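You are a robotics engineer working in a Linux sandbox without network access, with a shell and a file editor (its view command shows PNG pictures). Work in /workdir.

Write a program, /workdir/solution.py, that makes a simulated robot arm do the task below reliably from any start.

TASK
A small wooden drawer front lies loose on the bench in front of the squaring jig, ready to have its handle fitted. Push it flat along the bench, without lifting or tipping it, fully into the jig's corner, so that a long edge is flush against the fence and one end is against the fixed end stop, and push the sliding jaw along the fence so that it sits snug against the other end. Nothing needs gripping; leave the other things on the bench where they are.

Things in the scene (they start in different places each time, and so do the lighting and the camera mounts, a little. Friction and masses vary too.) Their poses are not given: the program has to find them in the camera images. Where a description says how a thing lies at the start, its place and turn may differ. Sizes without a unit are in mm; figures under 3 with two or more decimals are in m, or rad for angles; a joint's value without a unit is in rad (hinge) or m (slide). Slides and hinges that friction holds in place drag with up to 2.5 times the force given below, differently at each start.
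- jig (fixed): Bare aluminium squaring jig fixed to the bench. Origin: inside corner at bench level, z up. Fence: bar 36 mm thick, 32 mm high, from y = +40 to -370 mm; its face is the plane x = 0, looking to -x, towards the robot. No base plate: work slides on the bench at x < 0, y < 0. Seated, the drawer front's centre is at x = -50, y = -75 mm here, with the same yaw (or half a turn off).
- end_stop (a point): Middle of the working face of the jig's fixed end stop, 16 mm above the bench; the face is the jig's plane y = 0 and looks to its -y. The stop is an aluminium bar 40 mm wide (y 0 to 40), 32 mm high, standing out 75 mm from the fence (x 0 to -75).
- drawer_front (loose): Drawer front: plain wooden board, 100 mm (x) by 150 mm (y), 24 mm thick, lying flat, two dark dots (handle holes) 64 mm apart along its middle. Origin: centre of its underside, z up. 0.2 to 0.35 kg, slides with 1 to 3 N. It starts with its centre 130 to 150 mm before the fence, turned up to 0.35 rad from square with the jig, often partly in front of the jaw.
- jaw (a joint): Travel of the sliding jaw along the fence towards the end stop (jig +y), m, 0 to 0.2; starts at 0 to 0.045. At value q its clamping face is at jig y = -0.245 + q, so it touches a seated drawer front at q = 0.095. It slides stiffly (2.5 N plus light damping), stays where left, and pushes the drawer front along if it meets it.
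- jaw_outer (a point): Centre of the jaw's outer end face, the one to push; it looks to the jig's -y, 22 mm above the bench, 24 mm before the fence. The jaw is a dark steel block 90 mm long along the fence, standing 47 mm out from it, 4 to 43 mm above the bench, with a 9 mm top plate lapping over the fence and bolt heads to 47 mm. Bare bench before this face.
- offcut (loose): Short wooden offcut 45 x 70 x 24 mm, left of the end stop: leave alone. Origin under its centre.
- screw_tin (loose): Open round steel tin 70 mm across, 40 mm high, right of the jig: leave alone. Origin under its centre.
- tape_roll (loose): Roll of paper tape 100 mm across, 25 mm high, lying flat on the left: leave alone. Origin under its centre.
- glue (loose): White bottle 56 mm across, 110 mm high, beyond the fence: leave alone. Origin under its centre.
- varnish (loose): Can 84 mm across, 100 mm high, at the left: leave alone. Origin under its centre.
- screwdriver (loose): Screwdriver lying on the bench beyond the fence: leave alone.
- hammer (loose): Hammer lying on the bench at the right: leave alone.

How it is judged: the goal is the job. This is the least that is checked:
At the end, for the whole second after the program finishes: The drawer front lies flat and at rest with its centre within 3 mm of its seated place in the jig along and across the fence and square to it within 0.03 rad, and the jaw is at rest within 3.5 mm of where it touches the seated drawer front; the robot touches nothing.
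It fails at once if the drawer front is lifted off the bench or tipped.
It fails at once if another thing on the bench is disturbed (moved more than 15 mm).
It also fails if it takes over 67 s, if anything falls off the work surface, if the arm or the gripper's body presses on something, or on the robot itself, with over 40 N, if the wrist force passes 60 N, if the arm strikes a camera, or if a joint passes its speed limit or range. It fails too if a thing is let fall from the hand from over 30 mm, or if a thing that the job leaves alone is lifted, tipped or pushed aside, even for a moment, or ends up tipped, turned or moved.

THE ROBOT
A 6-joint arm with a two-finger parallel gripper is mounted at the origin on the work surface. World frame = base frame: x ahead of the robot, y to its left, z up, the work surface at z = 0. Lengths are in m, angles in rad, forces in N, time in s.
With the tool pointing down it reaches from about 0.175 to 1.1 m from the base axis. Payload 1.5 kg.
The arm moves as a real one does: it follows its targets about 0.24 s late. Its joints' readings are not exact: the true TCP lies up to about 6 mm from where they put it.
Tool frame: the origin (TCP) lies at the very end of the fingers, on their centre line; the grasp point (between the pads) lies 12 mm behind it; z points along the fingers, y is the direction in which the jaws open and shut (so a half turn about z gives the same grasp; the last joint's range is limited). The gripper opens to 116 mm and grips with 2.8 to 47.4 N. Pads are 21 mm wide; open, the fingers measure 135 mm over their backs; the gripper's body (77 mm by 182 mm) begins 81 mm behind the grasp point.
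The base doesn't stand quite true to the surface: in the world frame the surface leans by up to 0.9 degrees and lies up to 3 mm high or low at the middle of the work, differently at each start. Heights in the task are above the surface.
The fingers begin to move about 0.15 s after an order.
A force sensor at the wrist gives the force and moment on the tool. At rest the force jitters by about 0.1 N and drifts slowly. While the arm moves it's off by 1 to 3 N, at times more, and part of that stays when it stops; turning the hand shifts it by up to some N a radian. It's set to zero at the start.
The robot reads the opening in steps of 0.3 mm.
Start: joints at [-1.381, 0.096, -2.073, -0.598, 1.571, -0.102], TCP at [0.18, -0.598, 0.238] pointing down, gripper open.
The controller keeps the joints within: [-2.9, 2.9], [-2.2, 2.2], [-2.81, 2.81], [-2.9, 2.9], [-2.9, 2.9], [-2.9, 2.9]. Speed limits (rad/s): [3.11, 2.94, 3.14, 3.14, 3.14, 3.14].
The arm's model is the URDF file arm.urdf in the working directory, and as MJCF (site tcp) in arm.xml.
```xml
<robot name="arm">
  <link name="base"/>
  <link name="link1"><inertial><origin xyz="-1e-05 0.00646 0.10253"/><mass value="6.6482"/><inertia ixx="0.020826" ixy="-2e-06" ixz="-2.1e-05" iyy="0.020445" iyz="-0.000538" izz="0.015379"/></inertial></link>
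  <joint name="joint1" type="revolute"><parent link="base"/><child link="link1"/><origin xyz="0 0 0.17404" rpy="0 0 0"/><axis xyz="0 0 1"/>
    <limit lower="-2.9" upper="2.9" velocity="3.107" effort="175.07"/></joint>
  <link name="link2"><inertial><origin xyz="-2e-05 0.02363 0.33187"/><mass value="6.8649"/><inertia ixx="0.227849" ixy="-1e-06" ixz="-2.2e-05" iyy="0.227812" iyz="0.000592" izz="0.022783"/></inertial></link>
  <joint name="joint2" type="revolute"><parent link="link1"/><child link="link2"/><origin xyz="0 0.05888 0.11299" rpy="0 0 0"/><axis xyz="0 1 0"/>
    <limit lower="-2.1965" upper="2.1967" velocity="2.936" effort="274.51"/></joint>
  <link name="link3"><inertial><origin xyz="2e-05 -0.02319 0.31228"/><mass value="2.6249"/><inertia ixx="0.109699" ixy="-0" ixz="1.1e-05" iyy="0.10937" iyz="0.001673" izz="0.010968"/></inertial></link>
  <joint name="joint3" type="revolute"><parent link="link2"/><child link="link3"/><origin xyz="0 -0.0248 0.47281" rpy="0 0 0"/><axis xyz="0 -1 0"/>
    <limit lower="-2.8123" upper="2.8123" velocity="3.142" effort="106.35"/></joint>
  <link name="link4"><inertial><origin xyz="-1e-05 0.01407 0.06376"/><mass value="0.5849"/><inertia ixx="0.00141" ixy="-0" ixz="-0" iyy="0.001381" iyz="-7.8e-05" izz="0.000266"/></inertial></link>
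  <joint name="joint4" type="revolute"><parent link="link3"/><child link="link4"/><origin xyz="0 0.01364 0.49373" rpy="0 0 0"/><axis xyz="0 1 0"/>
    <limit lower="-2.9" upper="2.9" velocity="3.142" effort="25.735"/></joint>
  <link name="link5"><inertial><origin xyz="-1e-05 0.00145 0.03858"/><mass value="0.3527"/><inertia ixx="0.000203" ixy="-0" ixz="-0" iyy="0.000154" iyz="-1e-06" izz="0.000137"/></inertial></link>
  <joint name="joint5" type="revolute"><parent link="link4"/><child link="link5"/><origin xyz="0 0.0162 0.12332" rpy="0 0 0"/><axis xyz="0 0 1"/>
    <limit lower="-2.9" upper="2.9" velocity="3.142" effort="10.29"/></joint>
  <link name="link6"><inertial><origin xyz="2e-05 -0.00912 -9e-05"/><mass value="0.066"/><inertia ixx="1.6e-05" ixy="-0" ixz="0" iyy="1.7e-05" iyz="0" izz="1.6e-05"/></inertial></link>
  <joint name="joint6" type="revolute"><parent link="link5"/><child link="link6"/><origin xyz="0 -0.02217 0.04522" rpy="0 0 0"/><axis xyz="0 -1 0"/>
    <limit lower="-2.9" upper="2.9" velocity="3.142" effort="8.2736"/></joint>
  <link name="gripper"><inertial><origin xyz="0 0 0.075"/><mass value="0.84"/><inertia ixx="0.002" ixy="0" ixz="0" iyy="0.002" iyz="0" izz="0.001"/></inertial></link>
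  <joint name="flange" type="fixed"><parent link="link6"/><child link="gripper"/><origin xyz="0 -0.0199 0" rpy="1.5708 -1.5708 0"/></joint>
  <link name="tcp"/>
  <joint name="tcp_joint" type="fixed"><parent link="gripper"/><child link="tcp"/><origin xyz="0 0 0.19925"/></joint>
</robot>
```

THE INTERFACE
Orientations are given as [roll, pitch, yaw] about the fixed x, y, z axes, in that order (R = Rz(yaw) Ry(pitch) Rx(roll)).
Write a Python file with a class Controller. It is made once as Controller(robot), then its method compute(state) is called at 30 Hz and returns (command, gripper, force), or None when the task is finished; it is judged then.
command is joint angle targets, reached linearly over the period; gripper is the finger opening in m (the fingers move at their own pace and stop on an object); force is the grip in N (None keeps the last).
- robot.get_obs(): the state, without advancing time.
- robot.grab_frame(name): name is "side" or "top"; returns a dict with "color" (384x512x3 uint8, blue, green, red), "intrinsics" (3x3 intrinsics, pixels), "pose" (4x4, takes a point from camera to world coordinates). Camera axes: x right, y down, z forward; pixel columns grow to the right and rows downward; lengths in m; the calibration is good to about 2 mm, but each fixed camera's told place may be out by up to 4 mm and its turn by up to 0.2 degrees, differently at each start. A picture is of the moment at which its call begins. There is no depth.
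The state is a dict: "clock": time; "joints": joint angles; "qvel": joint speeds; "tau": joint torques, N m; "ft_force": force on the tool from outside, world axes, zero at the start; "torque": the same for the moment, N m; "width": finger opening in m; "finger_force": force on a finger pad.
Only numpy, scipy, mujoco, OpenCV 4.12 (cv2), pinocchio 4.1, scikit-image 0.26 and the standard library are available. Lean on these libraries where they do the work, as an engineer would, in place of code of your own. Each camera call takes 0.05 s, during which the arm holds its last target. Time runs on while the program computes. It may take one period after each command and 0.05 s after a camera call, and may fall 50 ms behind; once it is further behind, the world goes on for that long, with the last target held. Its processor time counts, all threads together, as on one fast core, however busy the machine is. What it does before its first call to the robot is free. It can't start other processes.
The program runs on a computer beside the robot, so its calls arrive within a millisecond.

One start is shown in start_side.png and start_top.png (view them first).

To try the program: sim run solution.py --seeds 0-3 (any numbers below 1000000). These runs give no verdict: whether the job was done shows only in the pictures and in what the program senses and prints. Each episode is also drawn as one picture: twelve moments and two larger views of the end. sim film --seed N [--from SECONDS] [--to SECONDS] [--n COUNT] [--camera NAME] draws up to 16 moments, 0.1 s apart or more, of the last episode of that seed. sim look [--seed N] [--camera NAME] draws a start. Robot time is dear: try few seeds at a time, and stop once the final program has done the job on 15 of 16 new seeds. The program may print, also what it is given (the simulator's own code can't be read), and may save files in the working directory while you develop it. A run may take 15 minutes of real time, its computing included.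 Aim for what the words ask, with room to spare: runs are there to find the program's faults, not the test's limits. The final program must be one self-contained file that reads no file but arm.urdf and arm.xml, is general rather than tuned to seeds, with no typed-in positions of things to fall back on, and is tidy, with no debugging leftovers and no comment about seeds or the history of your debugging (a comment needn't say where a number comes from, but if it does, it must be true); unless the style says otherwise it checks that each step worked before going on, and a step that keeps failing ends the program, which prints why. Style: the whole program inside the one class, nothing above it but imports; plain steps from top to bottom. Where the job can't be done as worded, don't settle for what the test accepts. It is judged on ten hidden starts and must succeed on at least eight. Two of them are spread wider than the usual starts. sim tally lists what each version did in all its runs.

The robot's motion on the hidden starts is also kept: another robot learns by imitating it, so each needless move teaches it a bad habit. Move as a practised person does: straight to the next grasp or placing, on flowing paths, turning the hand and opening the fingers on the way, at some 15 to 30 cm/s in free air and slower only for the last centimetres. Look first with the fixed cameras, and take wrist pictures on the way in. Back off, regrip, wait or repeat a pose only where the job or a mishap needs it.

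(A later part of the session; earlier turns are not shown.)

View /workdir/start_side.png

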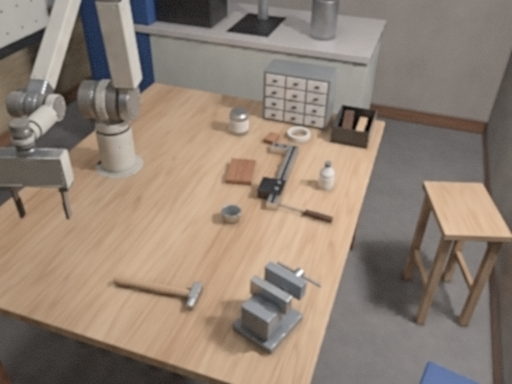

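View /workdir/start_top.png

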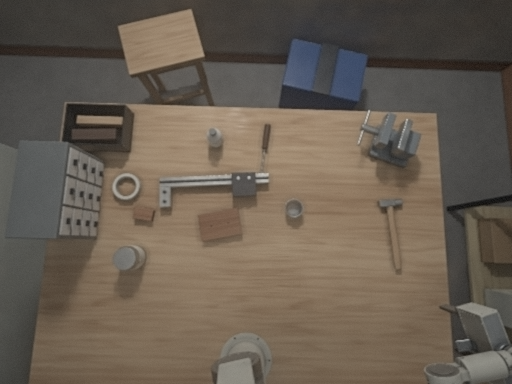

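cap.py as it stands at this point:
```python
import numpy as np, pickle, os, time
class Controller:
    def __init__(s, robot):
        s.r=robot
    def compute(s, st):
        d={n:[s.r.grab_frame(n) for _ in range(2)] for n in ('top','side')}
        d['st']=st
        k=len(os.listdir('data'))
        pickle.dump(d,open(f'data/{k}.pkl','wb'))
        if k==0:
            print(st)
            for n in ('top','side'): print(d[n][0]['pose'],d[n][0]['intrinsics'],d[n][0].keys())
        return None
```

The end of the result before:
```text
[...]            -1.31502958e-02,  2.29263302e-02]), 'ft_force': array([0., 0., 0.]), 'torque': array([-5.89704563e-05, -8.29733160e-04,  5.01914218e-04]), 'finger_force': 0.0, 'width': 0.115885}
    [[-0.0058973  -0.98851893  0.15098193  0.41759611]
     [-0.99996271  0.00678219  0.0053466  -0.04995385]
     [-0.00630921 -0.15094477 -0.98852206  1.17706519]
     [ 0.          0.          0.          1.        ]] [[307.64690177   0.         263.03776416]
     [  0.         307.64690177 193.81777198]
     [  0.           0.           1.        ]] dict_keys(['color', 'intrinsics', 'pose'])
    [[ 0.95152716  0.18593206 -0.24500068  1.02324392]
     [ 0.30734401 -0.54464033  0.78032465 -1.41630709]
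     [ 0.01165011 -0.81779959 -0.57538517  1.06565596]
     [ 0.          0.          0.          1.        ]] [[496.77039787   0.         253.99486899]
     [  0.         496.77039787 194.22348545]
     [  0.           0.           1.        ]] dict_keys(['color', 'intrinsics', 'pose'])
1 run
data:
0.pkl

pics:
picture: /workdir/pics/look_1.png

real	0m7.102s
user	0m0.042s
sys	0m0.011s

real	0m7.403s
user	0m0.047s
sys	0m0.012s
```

```bash
cd /workdir; time sim run cap.py --seeds 1-23 | grep -c ran; python -c "
import pickle,cv2,numpy as np
ims=[pickle.load(open(f'data/{k}.pkl','rb'))['top'][0]['color'][60:330,70:400] for k in range(24)]
cv2.imwrite('/tmp/a.png',np.vstack([np.hstack(ims[i*6:i*6+6]) for i in range(4)]))
"
```

View /tmp/a.png

```text
23

real	0m41.950s
user	0m0.048s
sys	0m0.030s
```

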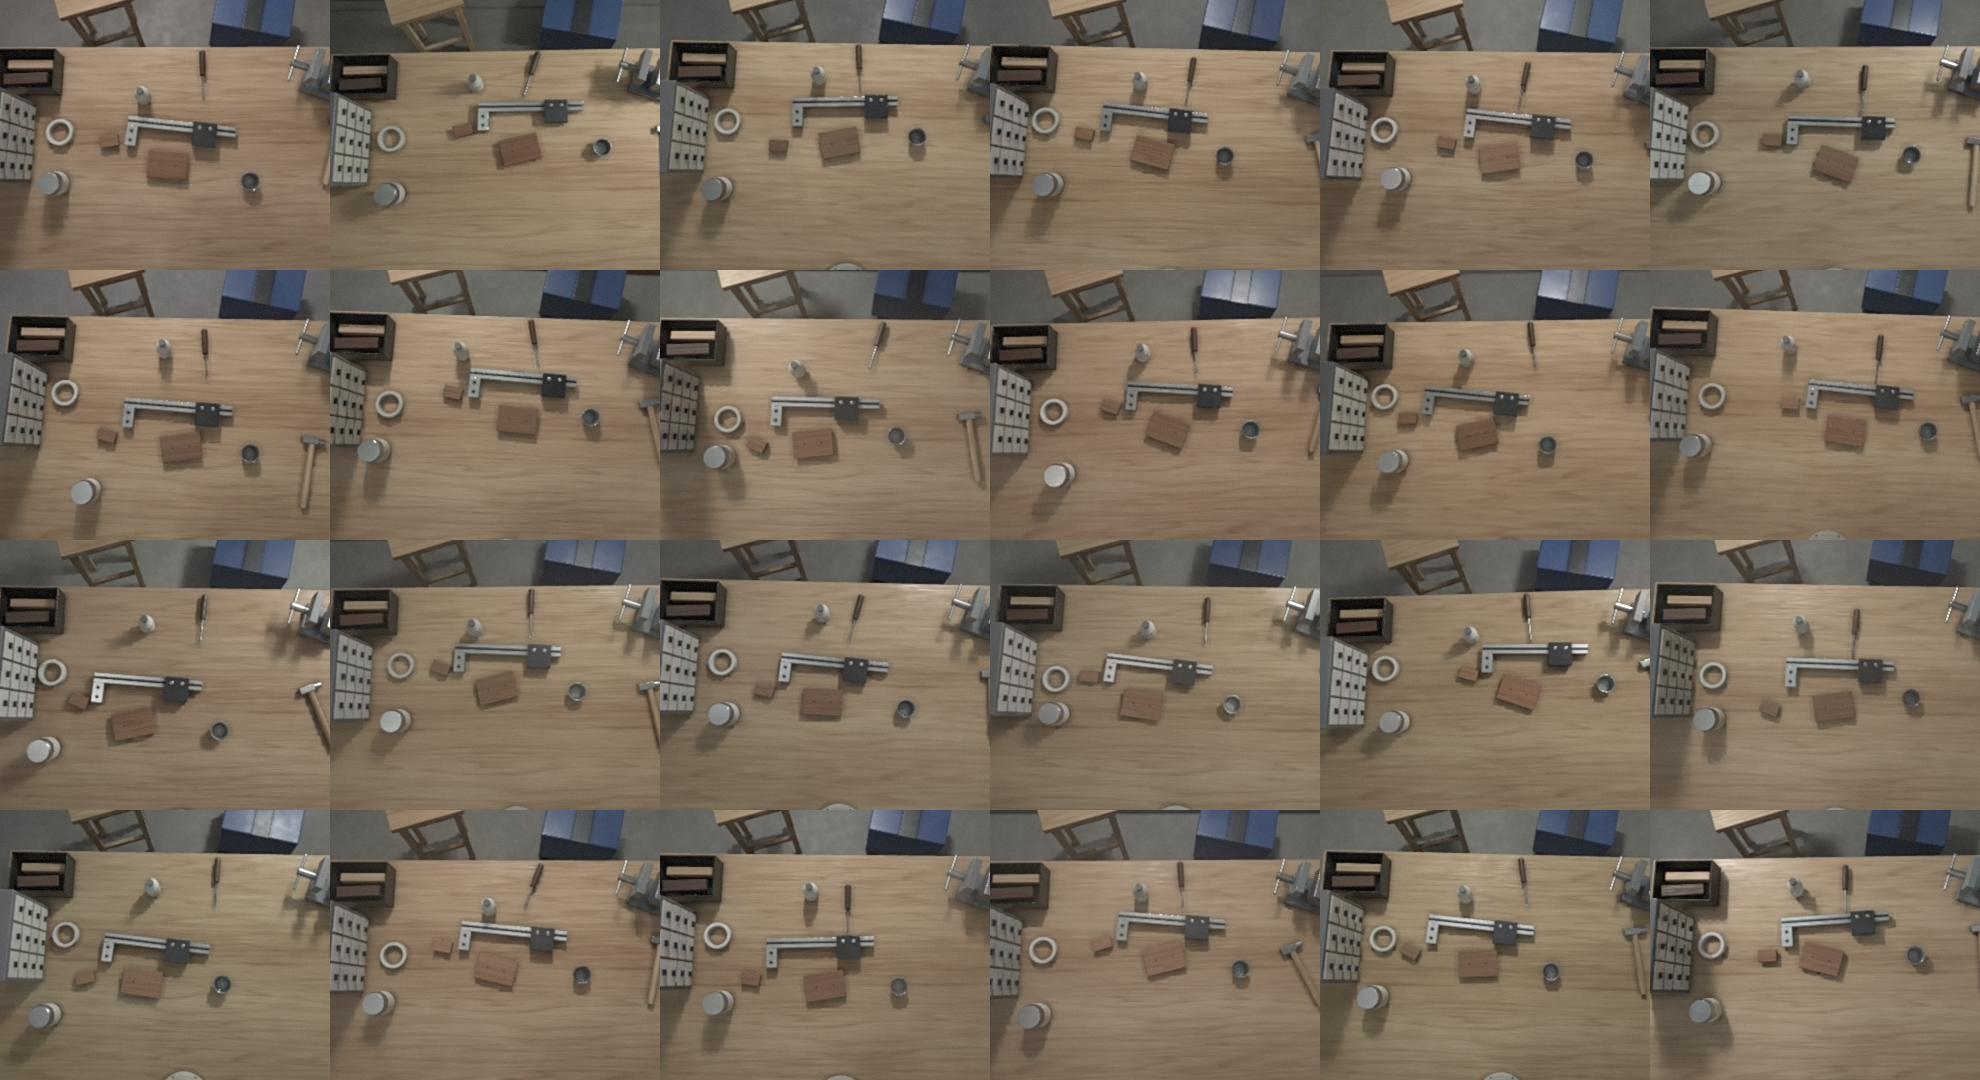

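```bash
cd /workdir; cat > /tmp/f.py <<'E'
import pickle,cv2,numpy as np
def rect(f,z,x0=.35,x1=.85,y0=-.35,y1=.35,s=.002):
    X,Y=np.meshgrid(np.arange(x1,x0,-s),np.arange(y1,y0,-s),indexing='ij')
    P=np.stack([X,Y,X*0+z],-1); T=f['pose']; c=(P-T[:3,3])@T[:3,:3]@f['intrinsics'].T
    return cv2.remap(f['color'].astype(np.float32),(c[...,0]/c[...,2]).astype(np.float32),(c[...,1]/c[...,2]).astype(np.float32),cv2.INTER_LINEAR)
rows=[]
for k in (0,1,10,13,21):
    d=pickle.load(open(f'data/{k}.pkl','rb'))
    im=rect(d['top'][0],.028); L=np.log(im+4)
    a=L[...,2]-L[...,0]; b=L[...,2]-L[...,1]; c=b-0.45*a
    g=lambda v,lo,hi: np.repeat(np.clip((v-lo)/(hi-lo)*255,0,255)[...,None],3,2)
    rows.append(np.hstack([im*1.3,g(a,0,.7),g(b,0,.4),g(c,-.1,.15),rect(d['side'][0],.028)]))
cv2.imwrite('/tmp/a.png',np.vstack(rows))
E
python /tmp/f.py
```

View /tmp/a.png

```text
[ WARN:0@1.492] global loadsave.cpp:1063 imwrite_ Unsupported depth image for selected encoder is fallbacked to CV_8U.
```

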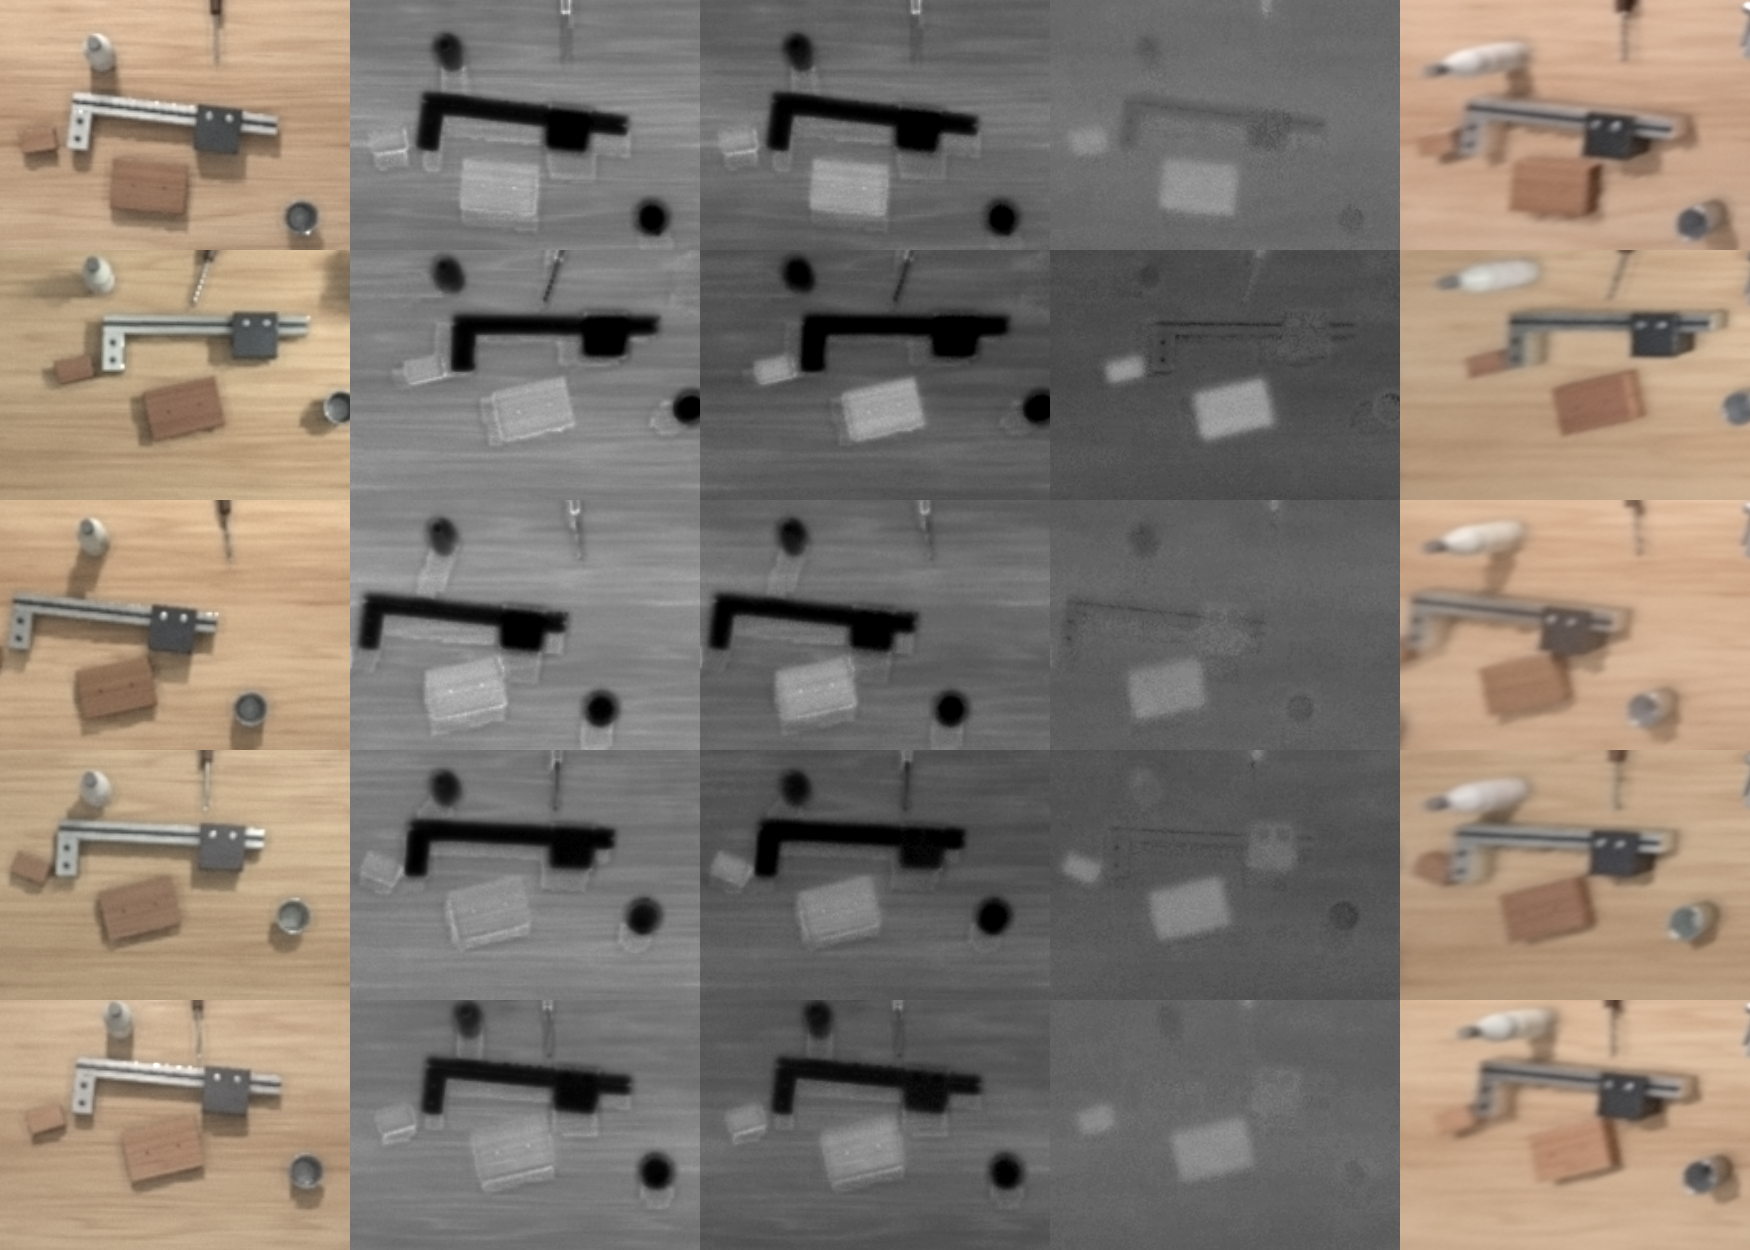

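```bash
cd /workdir; cat > vis.py <<'E'
import itertools, cv2, numpy as np
from scipy.optimize import least_squares
from scipy.special import ndtr
class V:
    FENCE = ((0.0, 0.036), (-0.370, 0.040), (0.0, 0.032))
    STOP = ((-0.075, 0.0), (0.0, 0.040), (0.0, 0.032))
    JAW = ((-0.047, 0.036), (-0.335, -0.245), (0.004, 0.043))
    BOARD = ((-0.050, 0.050), (-0.075, 0.075), (0.0, 0.024))
    @staticmethod
    def place(pose, points):
        c, s = np.cos(pose[2]), np.sin(pose[2])
        points = np.array(points, float)
        points[..., :2] = points[..., :2] @ np.array([[c, s], [-s, c]]) + pose[:2]
        return points
    @staticmethod
    def project(frame, points):
        pose = frame["pose"]
        rays = (points - pose[:3, 3]) @ pose[:3, :3] @ frame["intrinsics"].T
        return (rays[..., :2] / rays[..., 2:]).astype(np.float32)
    def outline(self, frame, pose, box, slide=0.0):
        corners = np.array(list(itertools.product(*box))) + (0, slide, 0)
        return self.project(frame, self.place(pose, corners))
    @staticmethod
    def cover(corners, pixels):
        hull = corners[cv2.convexHull(corners, returnPoints=False)[:, 0]].astype(float)
        edges = np.roll(hull, -1, 0) - hull
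        normals = edges[:, ::-1] * (1, -1) / np.linalg.norm(edges, axis=1, keepdims=True)
        return ndtr(-(pixels @ normals.T - (hull * normals).sum(1)).max(1) / 0.9)
    def features(self, frame):
        b, g, r = cv2.split(np.log(frame["color"].astype(np.float32) + 4))
        grey = b - r
        red = r - g + 0.45 * grey
        return grey - np.median(grey[100:300,150:350]), red - np.median(red[100:300,150:350])
    def search(self, frame, feature, boxes, yaws):
        cell = 0.005
        x, y = np.meshgrid(np.arange(0.2, 1.0, cell), np.arange(-0.55, 0.55, cell))
        plan = cv2.remap(feature, self.project(frame, np.dstack([x, y, np.full_like(x, boxes[0][2][1])])), None, cv2.INTER_LINEAR)
        best = (-1, None)
        for yaw in yaws:
            shapes = [self.place((0, 0, yaw), list(itertools.product(*b[:2])))[[0, 1, 3, 2]] for b in boxes]
            low = np.vstack(shapes).min(0) - 0.025
            size = (np.vstack(shapes).max(0) + 0.025 - low) / cell
            template = np.zeros(size[::-1].astype(int), np.float32)
            for s in shapes:
                cv2.fillConvexPoly(template, np.int32((s - low) / cell * 16), 1.0, shift=4)
            _, score, _, (i, j) = cv2.minMaxLoc(cv2.matchTemplate(plan, template, cv2.TM_CCOEFF_NORMED))
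            if score > best[0]:
                best = score, np.array([x[j, i] - low[0], y[j, i] - low[1], yaw])
        return best
    def fit(self, frame, feature, shapes, guess, band=11):
        mask = np.zeros(feature.shape, np.uint8)
        for c in shapes(guess):
            cv2.fillConvexPoly(mask, np.int32(cv2.convexHull(c)), 1)
        v, u = np.nonzero(cv2.dilate(mask, np.ones((band, band), np.uint8)))
        pixels, seen = np.c_[u, v].astype(float), feature[v, u]
        def res(p):
            cov = np.max([self.cover(c, pixels) for c in shapes(p)], 0)
            A = np.c_[np.ones(len(cov)), cov]
            return A @ np.linalg.solve(A.T @ A, A.T @ seen) - seen
        r = least_squares(lambda d: res(guess + d - 1), np.ones(len(guess)), diff_step=2e-4, max_nfev=15, xtol=1e-5)
        return guess + r.x - 1, 1 - np.var(r.fun) / np.var(seen)
if __name__=='__main__':
    import pickle,time
    v=V(); acc=[]; out=[]
    for k in range(24):
        d=pickle.load(open(f'data/{k}.pkl','rb'))
        for f in d['top'][:1]:
            t=time.process_time()
            grey,red=v.features(f)
            grey=np.clip(grey,0,.35)
            s,j=v.search(f,grey,[v.FENCE,v.STOP,((-.047,0),(-.31,-.22),(0,.043))],np.arange(-.6,.61,.05))
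            j,qj=v.fit(f,grey,lambda p:[v.outline(f,p,v.FENCE),v.outline(f,p,v.STOP),v.outline(f,p,v.JAW,p[3])],np.r_[j,.025],15)
            sb,b=v.search(f,np.clip(red,-.03,.1),[v.BOARD],j[2]+np.arange(-.8,.81,.1))
            b,qb=v.fit(f,red,lambda p:[v.outline(f,p,v.BOARD)],b)
            rel=v.place((0,0,-j[2]),b[:2]-j[:2])
            print(k,f'{s:.2f} {qj:.2f} {sb:.2f} {qb:.2f}',j.round(4),(rel*1000).round(1),round(b[2]-j[2],3),'overlap',round(1000*(-.245+j[3]-rel[1]+.075)),round(time.process_time()-t,2))
            X,Y=np.meshgrid(np.arange(.07,-.11,-.0005),np.arange(.07,-.4,-.0005),indexing='ij')
            im=cv2.remap(f['color'],v.project(f,v.place(j,np.dstack([X,Y,X*0+.032]))),None,cv2.INTER_CUBIC)
            acc.append(im)
            g=im.mean(2)
            prof=g[84:124,200:450].mean(1); w=np.clip(prof.max()*.8-prof,0,None); w[:6]=0;w[-6:]=0
            p2=g[165:270,80:120].mean(0); w2=np.clip(p2.max()*.97-p2,0,None)
            out.append([70-.5*(84+(w*np.arange(40)).sum()/w.sum()),70-.5*(80+np.argmin(p2[8:-8])+8)])
    print(np.mean(out,0),np.std(out,0)); print(np.round(out,1).T)
    m=np.mean(acc,0).astype(np.uint8)
    for box in (v.FENCE,v.STOP):
        cv2.rectangle(m,(int((.07-box[1][1])*2000),int((.07-box[0][1])*2000)),(int((.07-box[1][0])*2000),int((.07-box[0][0])*2000)),(0,0,255))
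    cv2.imwrite('/tmp/a.png',m)
E
python vis.py
```

View /tmp/a.png

```text
0 0.92 0.97 0.92 0.91 [ 0.6273  0.1692 -0.1208  0.0335] [-135.3 -132.5] 0.017 overlap -4 0.24
1 0.94 0.94 0.92 0.94 [ 0.6869  0.1055 -0.0069  0.0256] [-152.4 -122.2] 0.224 overlap -22 0.13
2 0.89 0.95 0.91 0.90 [0.679  0.1849 0.0377 0.0043] [-143.  -143.2] 0.167 overlap -23 0.24
3 0.93 0.95 0.91 0.89 [ 0.6789  0.2354 -0.0956  0.024 ] [-138.7 -174.3] -0.144 overlap 28 0.17
4 0.93 0.97 0.92 0.92 [ 0.6582  0.1238 -0.1011  0.0265] [-143.6 -111. ] 0.255 overlap -33 0.14
5 0.89 0.94 0.92 0.92 [ 0.6225  0.1339 -0.044   0.0016] [-145.6 -150.8] -0.321 overlap -18 0.21
6 0.91 0.97 0.92 0.92 [ 0.5711  0.2065 -0.0606  0.0106] [-133.9 -193.7] 0.214 overlap 34 0.2
7 0.90 0.94 0.91 0.90 [ 0.6895  0.1206 -0.0631  0.0048] [-149.1 -158.4] -0.025 overlap -7 0.23
8 0.90 0.93 0.90 0.86 [ 0.5885  0.2292 -0.0184  0.042 ] [-137.7 -124.5] 0.133 overlap -3 0.19
9 0.91 0.95 0.91 0.85 [ 0.6584  0.1416 -0.0835  0.0094] [-142.9 -127.7] -0.291 overlap -33 0.15
10 0.91 0.94 0.91 0.87 [ 0.6272  0.2882 -0.1076  0.0047] [-134.1 -185.4] 0.303 overlap 20 0.16
11 0.93 0.96 0.91 0.93 [ 0.6279  0.0524 -0.0832  0.0212] [-148.6 -122.2] -0.045 overlap -27 0.17
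12 0.91 0.97 0.92 0.91 [ 0.5569  0.2989 -0.0735  0.013 ] [-144.6 -126.2] 0.275 overlap -31 0.15
13 0.89 0.96 0.93 0.92 [ 0.6748  0.1957 -0.0471  0.0016] [-134.4 -129.8] 0.279 overlap -39 0.25
14 0.90 0.97 0.91 0.92 [ 0.61    0.1994 -0.0762  0.0417] [-137.1 -135.4] 0.051 overlap 7 0.21
15 0.94 0.96 0.93 0.93 [ 0.6193  0.2443 -0.1079  0.0227] [-148.7 -120.5] -0.017 overlap -27 0.13
16 0.92 0.95 0.94 0.95 [ 0.6892  0.0562 -0.0232  0.0252] [-152.1 -102.4] -0.313 overlap -42 0.13
17 0.91 0.94 0.91 0.90 [ 0.6051  0.166  -0.0231  0.0095] [-143.9 -149.6] 0.165 overlap -11 0.2
18 0.91 0.97 0.93 0.95 [ 0.5694  0.2883 -0.0975  0.0404] [-139.  -128.5] -0.012 overlap -1 0.16
19 0.92 0.96 0.92 0.89 [ 0.6535  0.1609 -0.101   0.0127] [-138.2 -113.4] -0.135 overlap -44 0.19
20 0.92 0.96 0.92 0.94 [0.5661 0.241  0.0257 0.0167] [-150.7 -181.5] 0.138 overlap 28 0.14
21 0.93 0.96 0.91 0.89 [ 0.7001  0.1618 -0.0949  0.0259] [-132.8 -148.9] 0.32 overlap 5 0.15
22 0.93 0.97 0.92 0.94 [ 0.6472  0.2582 -0.0906  0.0271] [-135.3 -172.3] 0.152 overlap 29 0.16
23 0.93 0.95 0.93 0.94 [0.6603 0.1734 0.056  0.0198] [-133.2 -106. ] -0.321 overlap -44 0.17
[16.10427785 18.91666667] [0.66760772 0.62360956]
[[15.9 15.7 15.2 15.4 15.4 16.8 16.2 15.7 16.8 15.7 16.3 15.9 17.4 16.4
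  17.1 16.6 15.5 16.4 17.6 15.9 16.2 15.  16.  15.6]
 [18.5 19.  20.  19.5 19.5 18.5 18.5 18.5 18.5 19.  19.  20.  17.5 19.5
  18.5 18.  20.  19.  18.5 18.5 19.5 19.  18.5 19. ]]
```

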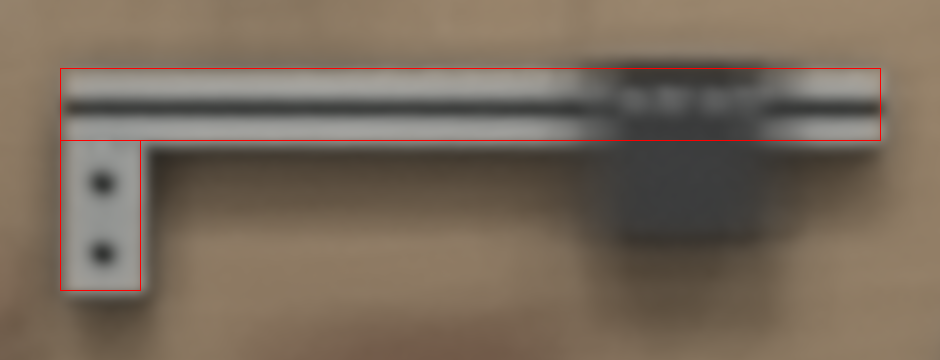

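```bash
cd /workdir; cat > solution.py <<'E'
import collections
import itertools

import cv2
import mujoco
import numpy as np
from scipy.interpolate import BPoly
from scipy.optimize import least_squares
from scipy.spatial.transform import Rotation
from scipy.special import ndtr


class Controller:
    RATE = 30

    FENCE = ((0.0, 0.036), (-0.370, 0.040), (0.032,))
    STOP = ((-0.075, 0.0), (0.0, 0.040), (0.032,))
    JAW = ((-0.047, 0.036), (-0.335, -0.245), (0.043,))
    BOARD = ((-0.050, 0.050), (-0.075, 0.075), (0.024, 0.0))
    SEAT = np.array([-0.050, -0.075, 0.0])
    JAW_SNUG = 0.095

    PAD = 0.0105
    FINGER = 0.0095
    PUSH_HEIGHT = 0.012
    CLEAR_HEIGHT = 0.080
    STANDOFF = 0.022
    FAST, PUSH, CREEP = 0.28, 0.07, 0.015

    def __init__(self, robot):
        self.robot = robot
        self.model = mujoco.MjModel.from_xml_path("arm.xml")
        self.data = mujoco.MjData(self.model)
        self.window = np.hanning(12)[1:-1]
        self.steps = self.job()

    def compute(self, state):
        self.state = state
        try:
            next(self.steps)
        except StopIteration:
            return None
        self.recent.append(self.aim)
        self.joints = self.solve_joints(np.average(self.recent, axis=0, weights=self.window))
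        return self.joints, self.opening, 20.0

    def note(self, name):
        pass

    def job(self):
        self.joints = np.array(self.state["joints"])
        self.opening = self.state["width"]
        board, jaw = self.survey()
        print(self.jig, board, jaw)
        self.halt()
        self.opening = 0.066
        goal = board.copy()
        reach = 0.075 + self.PAD
        first = self.hand(board, (0, -reach - self.STANDOFF), np.pi / 2)
        yield from self.go([self.raised(first, 0.2), self.raised(first, 0.1), self.raised(first, 0.04)], self.FAST)
        yield from self.go([first], 0.1)
        self.note('down')
        travel = max(-0.090 - board[1], 0.01)
        turn = -np.clip(board[2], -8 * travel, 8 * travel)
        arc = min(travel, 0.045)
        yield from self.go([self.hand(board, (0, -reach), np.pi / 2)], self.PUSH)
        mid = board + (-np.tan(board[2] + turn / 2) * arc, arc, turn)
        end = mid + (0, travel - arc, 0)
        for p in (mid, end):
            yield from self.go([self.hand(p, (0, -reach), np.pi / 2)], self.PUSH)
        yield from self.rest(0.5)
        self.note('end')
        board = end
        self.opening = 0.09
        reach = 0.05 + self.PAD
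        yield from self.go([self.hand(board, (0, -0.075 - self.PAD - 0.015), np.pi / 2)], 0.1)
        yield from self.go([self.hand(board, (-0.11, -0.135), np.pi / 4), self.hand(board, (-reach - self.STANDOFF, 0), 0)], 0.2)
        self.note('round')
        yield from self.go([self.hand(board, (-reach, 0), 0)], self.PUSH)
        near = self.SEAT + (-0.014, 0.0, 0)
        share = 0.03 / (near[0] - board[0])
        mid = board + share * (near - board)
        mid[2] = 0
        for p in (mid, near):
            yield from self.go([self.hand(p, (-reach, 0), 0)], self.PUSH)
        self.note('near')
        zero = self.force()
        hit = yield from self.go([self.hand(self.SEAT + (0.018, 0.008, 0), (-reach, 0), 0)], self.CREEP, lambda: self.force()[0] - zero[0] < -8)
        print('fence', hit, self.tcp())
        yield from self.rest(0.3)
        yield from self.go([self.aim + (-0.015, 0, 0, 0)], 0.1)
        yield from self.rest(0.5)
        self.note('fence')
        self.opening = 0.0
        y = -0.335 + jaw - self.FINGER
        back = np.array([-0.032, y - self.STANDOFF, 0.02, 0])
        yield from self.go([self.raised(self.aim, 0.12), self.raised(back + (-0.03, -0.02, 0, 0), 0.15), back], self.FAST)
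        yield from self.rest(0.5)
        self.note('behind')
        zero = self.force()
        yield from self.go([np.array([-0.032, -0.335 + self.JAW_SNUG - self.FINGER - 0.014, 0.02, 0])], self.PUSH)
        hit = yield from self.go([self.aim + (0, 0.035, 0, 0)], self.CREEP, lambda: self.force()[1] - zero[1] < -15)
        print('jaw', hit, self.tcp())
        yield from self.rest(0.3)
        yield from self.go([self.aim + (0, -0.03, 0, 0), self.raised(self.aim + (-0.02, -0.05, 0, 0), 0.12)], self.FAST)
        yield from self.rest(0.6)
        self.note('final')

    def hand(self, board, offset, heading):
        return np.r_[self.place(board, offset), self.PUSH_HEIGHT, board[2] + heading]

    @staticmethod
    def raised(pose, height):
        return np.r_[pose[:2], height, pose[3]]

    def go(self, controls, speed, until=None):
        curve = BPoly(np.array([self.aim, *controls])[:, None], [0, 1])
        points = curve(np.linspace(0, 1, 100))
        moves = np.diff(points, axis=0)
        times = np.r_[0, np.cumsum(np.maximum(np.linalg.norm(moves[:, :3], axis=1) / speed, np.abs(moves[:, 3]) / 1.8))]
        for t in np.linspace(0, times[-1], max(round(times[-1] * self.RATE), 1) + 1)[1:]:
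            self.aim = curve(np.interp(t, times, np.linspace(0, 1, 100)))
            yield
            if until and until():
                self.halt()
                return True
        return False

    def rest(self, seconds):
        for _ in range(round(seconds * self.RATE)):
            yield

    def halt(self):
        self.aim = self.tcp()
        self.recent = collections.deque([self.aim] * len(self.window), len(self.window))

    def force(self):
        return self.place((0, 0, -self.jig[2]), self.state["ft_force"])

    def forward(self, joints):
        self.data.qpos[:] = joints
        mujoco.mj_kinematics(self.model, self.data)
        site = self.data.site("tcp")
        return site.xpos.copy(), site.xmat.reshape(3, 3).copy()

    def tcp(self):
        position, axes = self.forward(self.state["joints"])
        yaw = np.arctan2(axes[1, 0], axes[0, 0]) - self.jig[2]
        if not hasattr(self, 'flip'):
            self.flip = np.pi * np.round((yaw - np.pi / 2) / np.pi)
            print('flip', self.flip, yaw)
        yaw = (yaw - self.flip + np.pi) % (2 * np.pi) - np.pi
        return np.r_[self.place((0, 0, -self.jig[2]), position - (*self.jig[:2], 0)), yaw]

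    def solve_joints(self, pose):
        goal = self.place(self.jig, pose[:3])
        turn = Rotation.from_euler("xyz", [np.pi, 0, pose[3] + self.jig[2] + self.flip]).as_matrix()
        joints, jacobian = self.joints.copy(), np.zeros((6, 6))
        for _ in range(3):
            position, axes = self.forward(joints)
            mujoco.mj_comPos(self.model, self.data)
            mujoco.mj_jacSite(self.model, self.data, jacobian[:3], jacobian[3:], self.model.site("tcp").id)
            joints += np.linalg.solve(jacobian, np.r_[goal - position, Rotation.from_matrix(turn @ axes.T).as_rotvec()])
        return joints

    def survey(self):
        f = self.robot.grab_frame("top")
        grey, red = self.features(f)
        grey = np.clip(grey, 0, .35)
        s, j = self.search(f, grey, [self.FENCE, self.STOP, ((-.047, 0), (-.31, -.22), (.043,))], np.arange(-.6, .61, .05))
        j, qj = self.fit(f, grey, lambda p: [self.outline(f, p, self.FENCE), self.outline(f, p, self.STOP), self.outline(f, p, self.JAW, p[3])], np.r_[j, .025], 15)
        sb, b = self.search(f, np.clip(red, -.03, .1), [self.BOARD], j[2] + np.arange(-.8, .81, .1))
        b, qb = self.fit(f, red, lambda p: [self.outline(f, p, self.BOARD)], b)
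        self.jig = j[:3]
        return np.r_[self.place((0, 0, -j[2]), b[:2] - j[:2]), b[2] - j[2]], j[3]

E
sed -n '/@staticmethod/,/^if __name__/p' vis.py | sed '$d' | sed 's/boxes\[0\]\[2\]\[1\]/boxes[0][2][0]/' >> solution.py
cat > mkdev.sh <<'E'
cat solution.py > dev.py
cat >> dev.py <<'F'

import pickle, os
Base = Controller
class Controller(Base):
    def __init__(s, r):
        super().__init__(r); s.L=[]; s.F=[]
        g=r.grab_frame
        class R:
            def grab_frame(_, n):
                f=g(n); s.F.append((n,s.state['clock'],f)); return f
            def get_obs(_): return r.get_obs()
        s.robot=R()
    def note(s,name):
        print(name, round(s.state['clock'],2))
        if name in ('end','fence','behind','final'):
            s.robot.grab_frame('top'); s.robot.grab_frame('side')
    def compute(s, st):
        o=super().compute(st)
        if hasattr(s,'aim'): s.L.append(np.r_[st['clock'],s.aim,s.tcp(),s.force(),st['width'],st['joints']])
        if o is None:
            pickle.dump((np.array(s.L),s.F,getattr(s,'jig',None)),open('log/%.4f.pkl'%s.jig[0],'wb')); print('log %.4f'%s.jig[0])
        return o
F
E
mkdir -p log; sh mkdev.sh; sim run dev.py --seeds 6-6; python -c "import matplotlib"
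```

```text
seed 6: stopped at 6.87 s: the force at the wrist passed 60 N (6.87 s)
  peaks (forces smoothed over 0.04 s; joint_speed as a share of its limit): {'wrist_N': 61.11, 'joint_speed': 0.68}
  printed:
    [ 0.58658878  0.2262699  -0.01845691] [-0.13583704 -0.12155067  0.13337169] 0.04459500922286419
    flip -3.141592653589793 -1.259570605856704
    down 2.95
    end 4.25
    round 5.48
    near 6.85
seed 6 drawn, picture: /workdir/pics/film_25_6.png
1 run
Traceback (most recent call last):
  File "<string>", line 1, in <module>
    import matplotlib
ModuleNotFoundError: No module named 'matplotlib'
```

View /workdir/pics/film_25_6.png

```bash
cd /workdir; sim film --seed 6 --from 3 --to 6.9 --n 12
```

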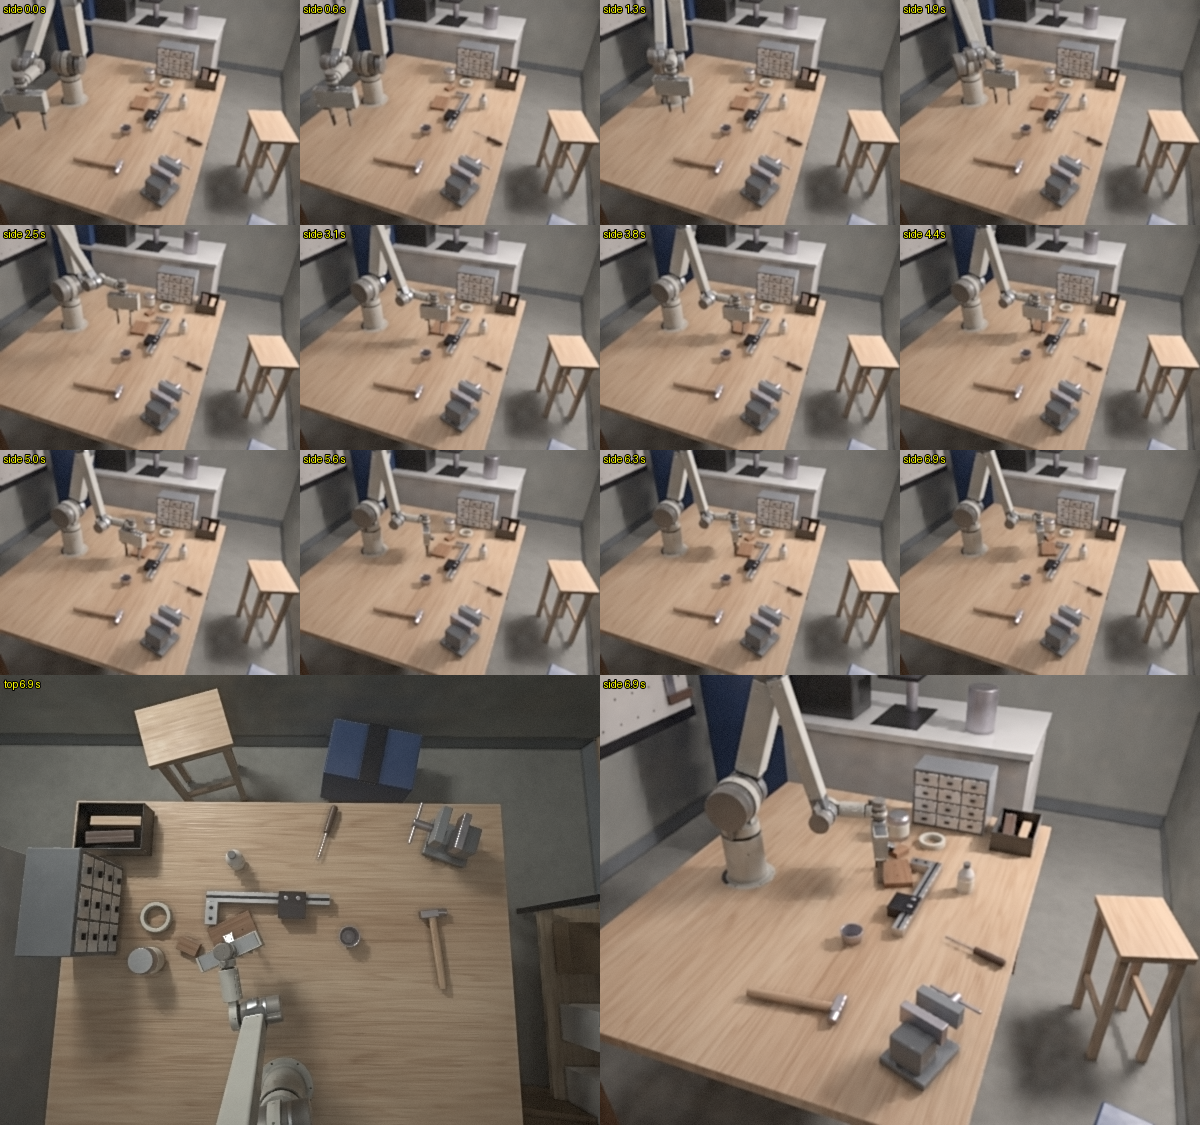

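```text
picture: /workdir/pics/part_0_6.png
```

View /workdir/pics/part_0_6.png

```bash
cd /workdir; python - <<'E'
s=open('mkdev.sh').read()
s=s.replace("        if o is None:\n","        if np.linalg.norm(st['ft_force'])>35: print('ABORT'); o=None\n        if o is None:\n")
open('mkdev.sh','w').write(s)
E
cat > show.py <<'E'
import pickle,sys,numpy as np
L,F,j=pickle.load(open(f'log/{sys.argv[1]}.pkl','rb'))
a,b,st=float(sys.argv[2]),float(sys.argv[3]),int(sys.argv[4])
for r in L[(L[:,0]>=a)&(L[:,0]<=b)][::st]:
    print('%5.2f aim %6.1f %6.1f %5.1f %5.2f  tcp %6.1f %6.1f %5.1f %5.2f  F %5.1f %5.1f %5.1f w %.0f q6 %.2f'%(r[0],*(r[1:4]*1e3),r[4],*(r[5:8]*1e3),r[8],*r[9:12],r[12]*1e3,r[-1]))
E
sh mkdev.sh; sim run dev.py --seeds 6-6; python show.py $(ls -t log | head -1 | sed s/.pkl//) 2.4 9 2
```

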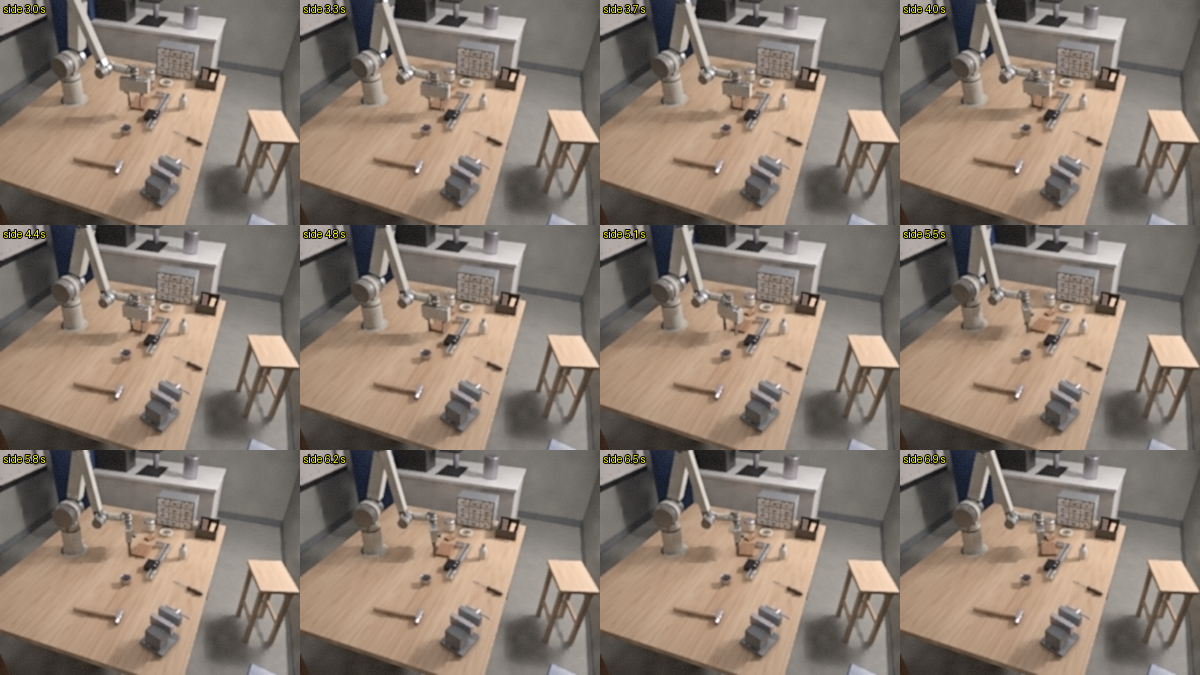

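```text
seed 6: ran (6.93 s, 0.06 s of it while the program computed)
  peaks (forces smoothed over 0.04 s; joint_speed as a share of its limit): {'wrist_N': 61.19, 'joint_speed': 0.68}
  printed:
    [ 0.58658878  0.2262699  -0.01845691] [-0.13583704 -0.12155067  0.13337169] 0.04459500922286419
    flip -3.141592653589793 -1.259570605856704
    down 3.01
    end 4.31
    round 5.54
    ABORT
    log 0.5866
seed 6 drawn, picture: /workdir/pics/film_26_6.png
1 run
 2.41 aim -133.7 -255.4 114.7  1.71  tcp -174.8 -351.8 168.7  1.74  F   0.1   1.2  -1.7 w 66 q6 0.98
 2.48 aim -128.5 -243.8 101.2  1.71  tcp -167.8 -335.8 162.6  1.73  F  -0.0  -0.5   1.0 w 66 q6 1.02
 2.54 aim -124.6 -235.0  85.4  1.71  tcp -161.4 -319.8 155.4  1.73  F   1.4  -1.5   2.1 w 66 q6 1.07
 2.61 aim -122.3 -229.8  67.7  1.70  tcp -155.7 -304.0 146.8  1.73  F   0.3   0.2   1.9 w 66 q6 1.11
 2.67 aim -121.6 -228.2  49.3  1.70  tcp -150.8 -288.8 137.0  1.72  F   0.1   1.0   0.0 w 66 q6 1.15
 2.74 aim -121.5 -228.1  36.5  1.70  tcp -146.0 -274.5 126.2  1.72  F   0.6   0.9  -1.1 w 66 q6 1.19
 2.81 aim -121.5 -228.1  29.5  1.70  tcp -140.5 -261.8 114.9  1.72  F  -0.9  -1.9   0.8 w 66 q6 1.23
 2.88 aim -121.5 -228.1  22.5  1.70  tcp -135.2 -251.1 102.2  1.71  F  -0.3   0.2  -0.3 w 66 q6 1.25
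 2.94 aim -121.5 -228.1  15.5  1.70  tcp -131.1 -242.5  87.9  1.71  F  -1.1  -1.0  -1.6 w 66 q6 1.28
 3.01 aim -121.9 -225.7  12.0  1.70  tcp -128.8 -236.4  72.5  1.71  F  -0.6   0.3  -0.7 w 66 q6 1.29
 3.08 aim -122.5 -220.8  12.0  1.70  tcp -128.0 -232.5  57.8  1.71  F   0.8   1.2   0.4 w 66 q6 1.30
 3.14 aim -123.2 -216.0  12.0  1.70  tcp -127.9 -230.1  45.0  1.71  F   0.4   2.9   0.4 w 66 q6 1.31
 3.21 aim -123.8 -211.1  12.0  1.70  tcp -127.9 -228.8  34.8  1.71  F   1.1   0.7   1.5 w 66 q6 1.31
 3.27 aim -124.5 -206.3  12.0  1.70  tcp -127.9 -227.7  26.8  1.70  F  -0.4  -1.3  -0.1 w 66 q6 1.32
 3.34 aim -126.4 -201.9  12.0  1.69  tcp -128.0 -226.1  20.7  1.70  F   0.1   1.1   0.2 w 66 q6 1.32
 3.41 aim -128.3 -197.5  12.0  1.67  tcp -127.7 -223.7  16.8  1.70  F  -0.5   0.6   0.2 w 66 q6 1.33
 3.48 aim -130.2 -193.1  12.0  1.65  tcp -126.6 -220.4  14.9  1.70  F  -0.3   0.1   0.0 w 66 q6 1.33
 3.54 aim -132.2 -188.7  12.0  1.63  tcp -125.5 -216.4  14.1  1.70  F  -0.1  -1.1  -1.2 w 66 q6 1.34
 3.61 aim -134.1 -184.3  12.0  1.61  tcp -125.0 -211.9  13.8  1.70  F  -0.1  -0.5   0.8 w 66 q6 1.36
 3.67 aim -136.0 -179.9  12.0  1.59  tcp -125.0 -207.5  13.7  1.69  F  -0.4   1.3  -1.8 w 66 q6 1.38
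 3.74 aim -137.9 -175.5  12.0  1.57  tcp -124.9 -203.0  13.9  1.68  F   0.2  -0.3  -1.1 w 66 q6 1.40
 3.81 aim -137.9 -175.5  12.0  1.57  tcp -124.7 -198.6  14.2  1.67  F  -0.4  -1.1  -0.4 w 66 q6 1.42
 3.88 aim -137.9 -175.5  12.0  1.57  tcp -124.8 -194.2  14.5  1.65  F  -0.1  -0.5  -0.5 w 66 q6 1.45
 3.94 aim -137.9 -175.5  12.0  1.57  tcp -126.0 -189.8  14.3  1.63  F   0.9  -0.0  -0.0 w 66 q6 1.47
 4.01 aim -137.9 -175.5  12.0  1.57  tcp -128.0 -185.6  13.9  1.62  F   0.0  -1.0   0.8 w 66 q6 1.50
 4.08 aim -137.9 -175.5  12.0  1.57  tcp -130.0 -181.9  13.3  1.60  F  -0.6  -1.4   1.2 w 66 q6 1.52
 4.14 aim -137.9 -175.5  12.0  1.57  tcp -131.8 -179.1  12.8  1.59  F   0.7  -0.7   0.6 w 66 q6 1.54
 4.21 aim -137.9 -175.5  12.0  1.57  tcp -133.8 -177.4  12.1  1.58  F   0.3  -0.6   0.9 w 66 q6 1.55
 4.28 aim -137.9 -175.5  12.0  1.57  tcp -135.5 -176.5  11.7  1.58  F   0.8  -0.1   0.5 w 66 q6 1.56
 4.44 aim -137.9 -181.5  12.0  1.57  tcp -137.3 -175.9  11.7  1.57  F   0.1  -0.4  -0.2 w 66 q6 1.56
 4.51 aim -137.9 -187.5  12.0  1.57  tcp -137.5 -175.8  11.8  1.57  F   0.3  -0.9  -0.3 w 66 q6 1.56
 4.58 aim -144.3 -192.4  12.0  1.52  tcp -137.7 -175.8  11.9  1.57  F   0.1  -0.8  -0.0 w 67 q6 1.56
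 4.64 aim -157.3 -195.5  12.0  1.42  tcp -137.8 -175.8  12.0  1.57  F   0.2  -0.7  -0.0 w 72 q6 1.56
 4.71 aim -170.4 -197.3  12.0  1.31  tcp -138.0 -175.8  12.0  1.57  F  -0.3  -0.6   0.3 w 80 q6 1.56
 4.78 aim -183.0 -197.3  12.0  1.19  tcp -138.3 -176.9  12.0  1.57  F   0.5   0.2   0.4 w 87 q6 1.56
 4.84 aim -193.9 -195.3  12.0  1.07  tcp -139.4 -180.0  12.1  1.56  F   1.1   0.6  -0.1 w 89 q6 1.56
 4.91 aim -203.2 -191.4  12.0  0.95  tcp -142.5 -184.4  12.3  1.53  F   1.6   0.7  -1.1 w 90 q6 1.59
 4.97 aim -210.9 -185.5  12.0  0.83  tcp -148.5 -188.5  12.4  1.48  F   1.5  -0.7  -0.2 w 90 q6 1.63
 5.04 aim -217.1 -177.7  12.0  0.71  tcp -157.4 -191.5  12.3  1.40  F   1.0   0.0   0.5 w 90 q6 1.70
 5.11 aim -221.6 -167.8  12.0  0.59  tcp -168.0 -193.2  12.2  1.31  F   3.1  -1.7  -1.9 w 90 q6 1.79
 5.17 aim -224.5 -156.0  12.0  0.47  tcp -179.0 -193.2  12.0  1.20  F   0.6  -0.6  -0.5 w 90 q6 1.89
 5.24 aim -225.8 -142.8  12.0  0.36  tcp -189.3 -192.6  11.9  1.09  F  -0.7  -1.2  -1.3 w 90 q6 2.00
 5.31 aim -225.8 -129.5  12.0  0.26  tcp -198.4 -190.2  11.9  0.97  F   0.5  -0.4  -1.7 w 90 q6 2.12
 5.38 aim -224.7 -116.3  12.0  0.16  tcp -206.2 -185.2  11.8  0.86  F   2.6  -0.6  -1.3 w 90 q6 2.25
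 5.44 aim -222.9 -103.1  12.0  0.08  tcp -212.6 -178.1  11.8  0.74  F   1.9   0.1  -0.3 w 90 q6 2.39
 5.51 aim -220.4  -90.0  12.0  0.00  tcp -217.5 -169.0  11.8  0.62  F   1.7  -1.2   2.9 w 90 q6 2.53
 5.58 aim -215.6  -90.0  12.0  0.00  tcp -220.8 -158.5  11.8  0.52  F   1.2  -1.9   1.8 w 90 q6 2.66
 5.64 aim -210.7  -90.0  12.0  0.00  tcp -223.5 -147.0  11.8  0.46  F   0.6   0.7   0.7 w 90 q6 2.75
 5.71 aim -205.8  -90.0  12.0  0.00  tcp -226.0 -135.1  12.0  0.43  F  -0.3  -0.3   0.3 w 90 q6 2.81
 5.78 aim -200.9  -90.0  12.0  0.00  tcp -225.7 -123.2  13.1  0.43  F  -1.6  -1.1   1.2 w 90 q6 2.85
 5.84 aim -196.1  -89.5  12.0  0.00  tcp -223.9 -112.5  13.6  0.44  F  -0.9  -0.4  -0.2 w 90 q6 2.87
 5.91 aim -191.5  -88.6  12.0  0.00  tcp -220.8 -104.3  13.9  0.44  F  -0.4   0.1   0.2 w 90 q6 2.88
 5.97 aim -186.9  -87.7  12.0  0.00  tcp -217.2  -98.8  13.5  0.45  F  -1.1  -0.2   0.3 w 90 q6 2.89
 6.04 aim -182.3  -86.7  12.0  0.00  tcp -212.3  -95.3  13.1  0.45  F  -0.4  -0.8   0.3 w 90 q6 2.89
 6.11 aim -177.7  -85.8  12.0  0.00  tcp -207.1  -93.2  12.8  0.45  F  -1.9  -1.0   1.0 w 90 q6 2.90
 6.17 aim -173.1  -84.9  12.0  0.00  tcp -202.0  -91.9  12.6  0.45  F  -0.9  -1.3   0.4 w 90 q6 2.90
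 6.24 aim -168.4  -83.9  12.0  0.00  tcp -197.3  -90.8  12.3  0.45  F  -0.7  -0.5   2.0 w 90 q6 2.90
 6.31 aim -163.8  -83.0  12.0  0.00  tcp -192.6  -89.8  12.2  0.45  F  -0.8  -1.0   0.9 w 90 q6 2.90
 6.38 aim -159.2  -82.0  12.0  0.00  tcp -188.0  -88.7  12.1  0.45  F  -1.1  -0.8   0.7 w 90 q6 2.90
 6.44 aim -154.6  -81.1  12.0  0.00  tcp -183.4  -87.5  12.0  0.45  F  -0.8  -0.5   0.5 w 90 q6 2.90
 6.51 aim -149.9  -80.2  12.0  0.00  tcp -178.8  -86.5  12.0  0.45  F  -0.7  -0.5  -0.7 w 90 q6 2.90
 6.58 aim -145.3  -79.2  12.0  0.00  tcp -174.3  -85.4  11.9  0.45  F  -0.3  -1.8  -0.6 w 90 q6 2.90
 6.64 aim -140.7  -78.3  12.0  0.00  tcp -169.7  -84.3  11.9  0.45  F  -1.2  -1.7  -1.1 w 90 q6 2.90
 6.71 aim -136.1  -77.3  12.0  0.00  tcp -165.0  -83.3  11.9  0.45  F  -0.3  -0.4  -0.7 w 90 q6 2.90
 6.78 aim -131.4  -76.4  12.0  0.00  tcp -160.4  -82.3  11.9  0.45  F   0.2  -0.9   0.1 w 90 q6 2.90
 6.84 aim -126.8  -75.5  12.0  0.00  tcp -157.1  -81.7  11.4  0.45  F -40.5 -17.1  47.9 w 90 q6 2.90
```

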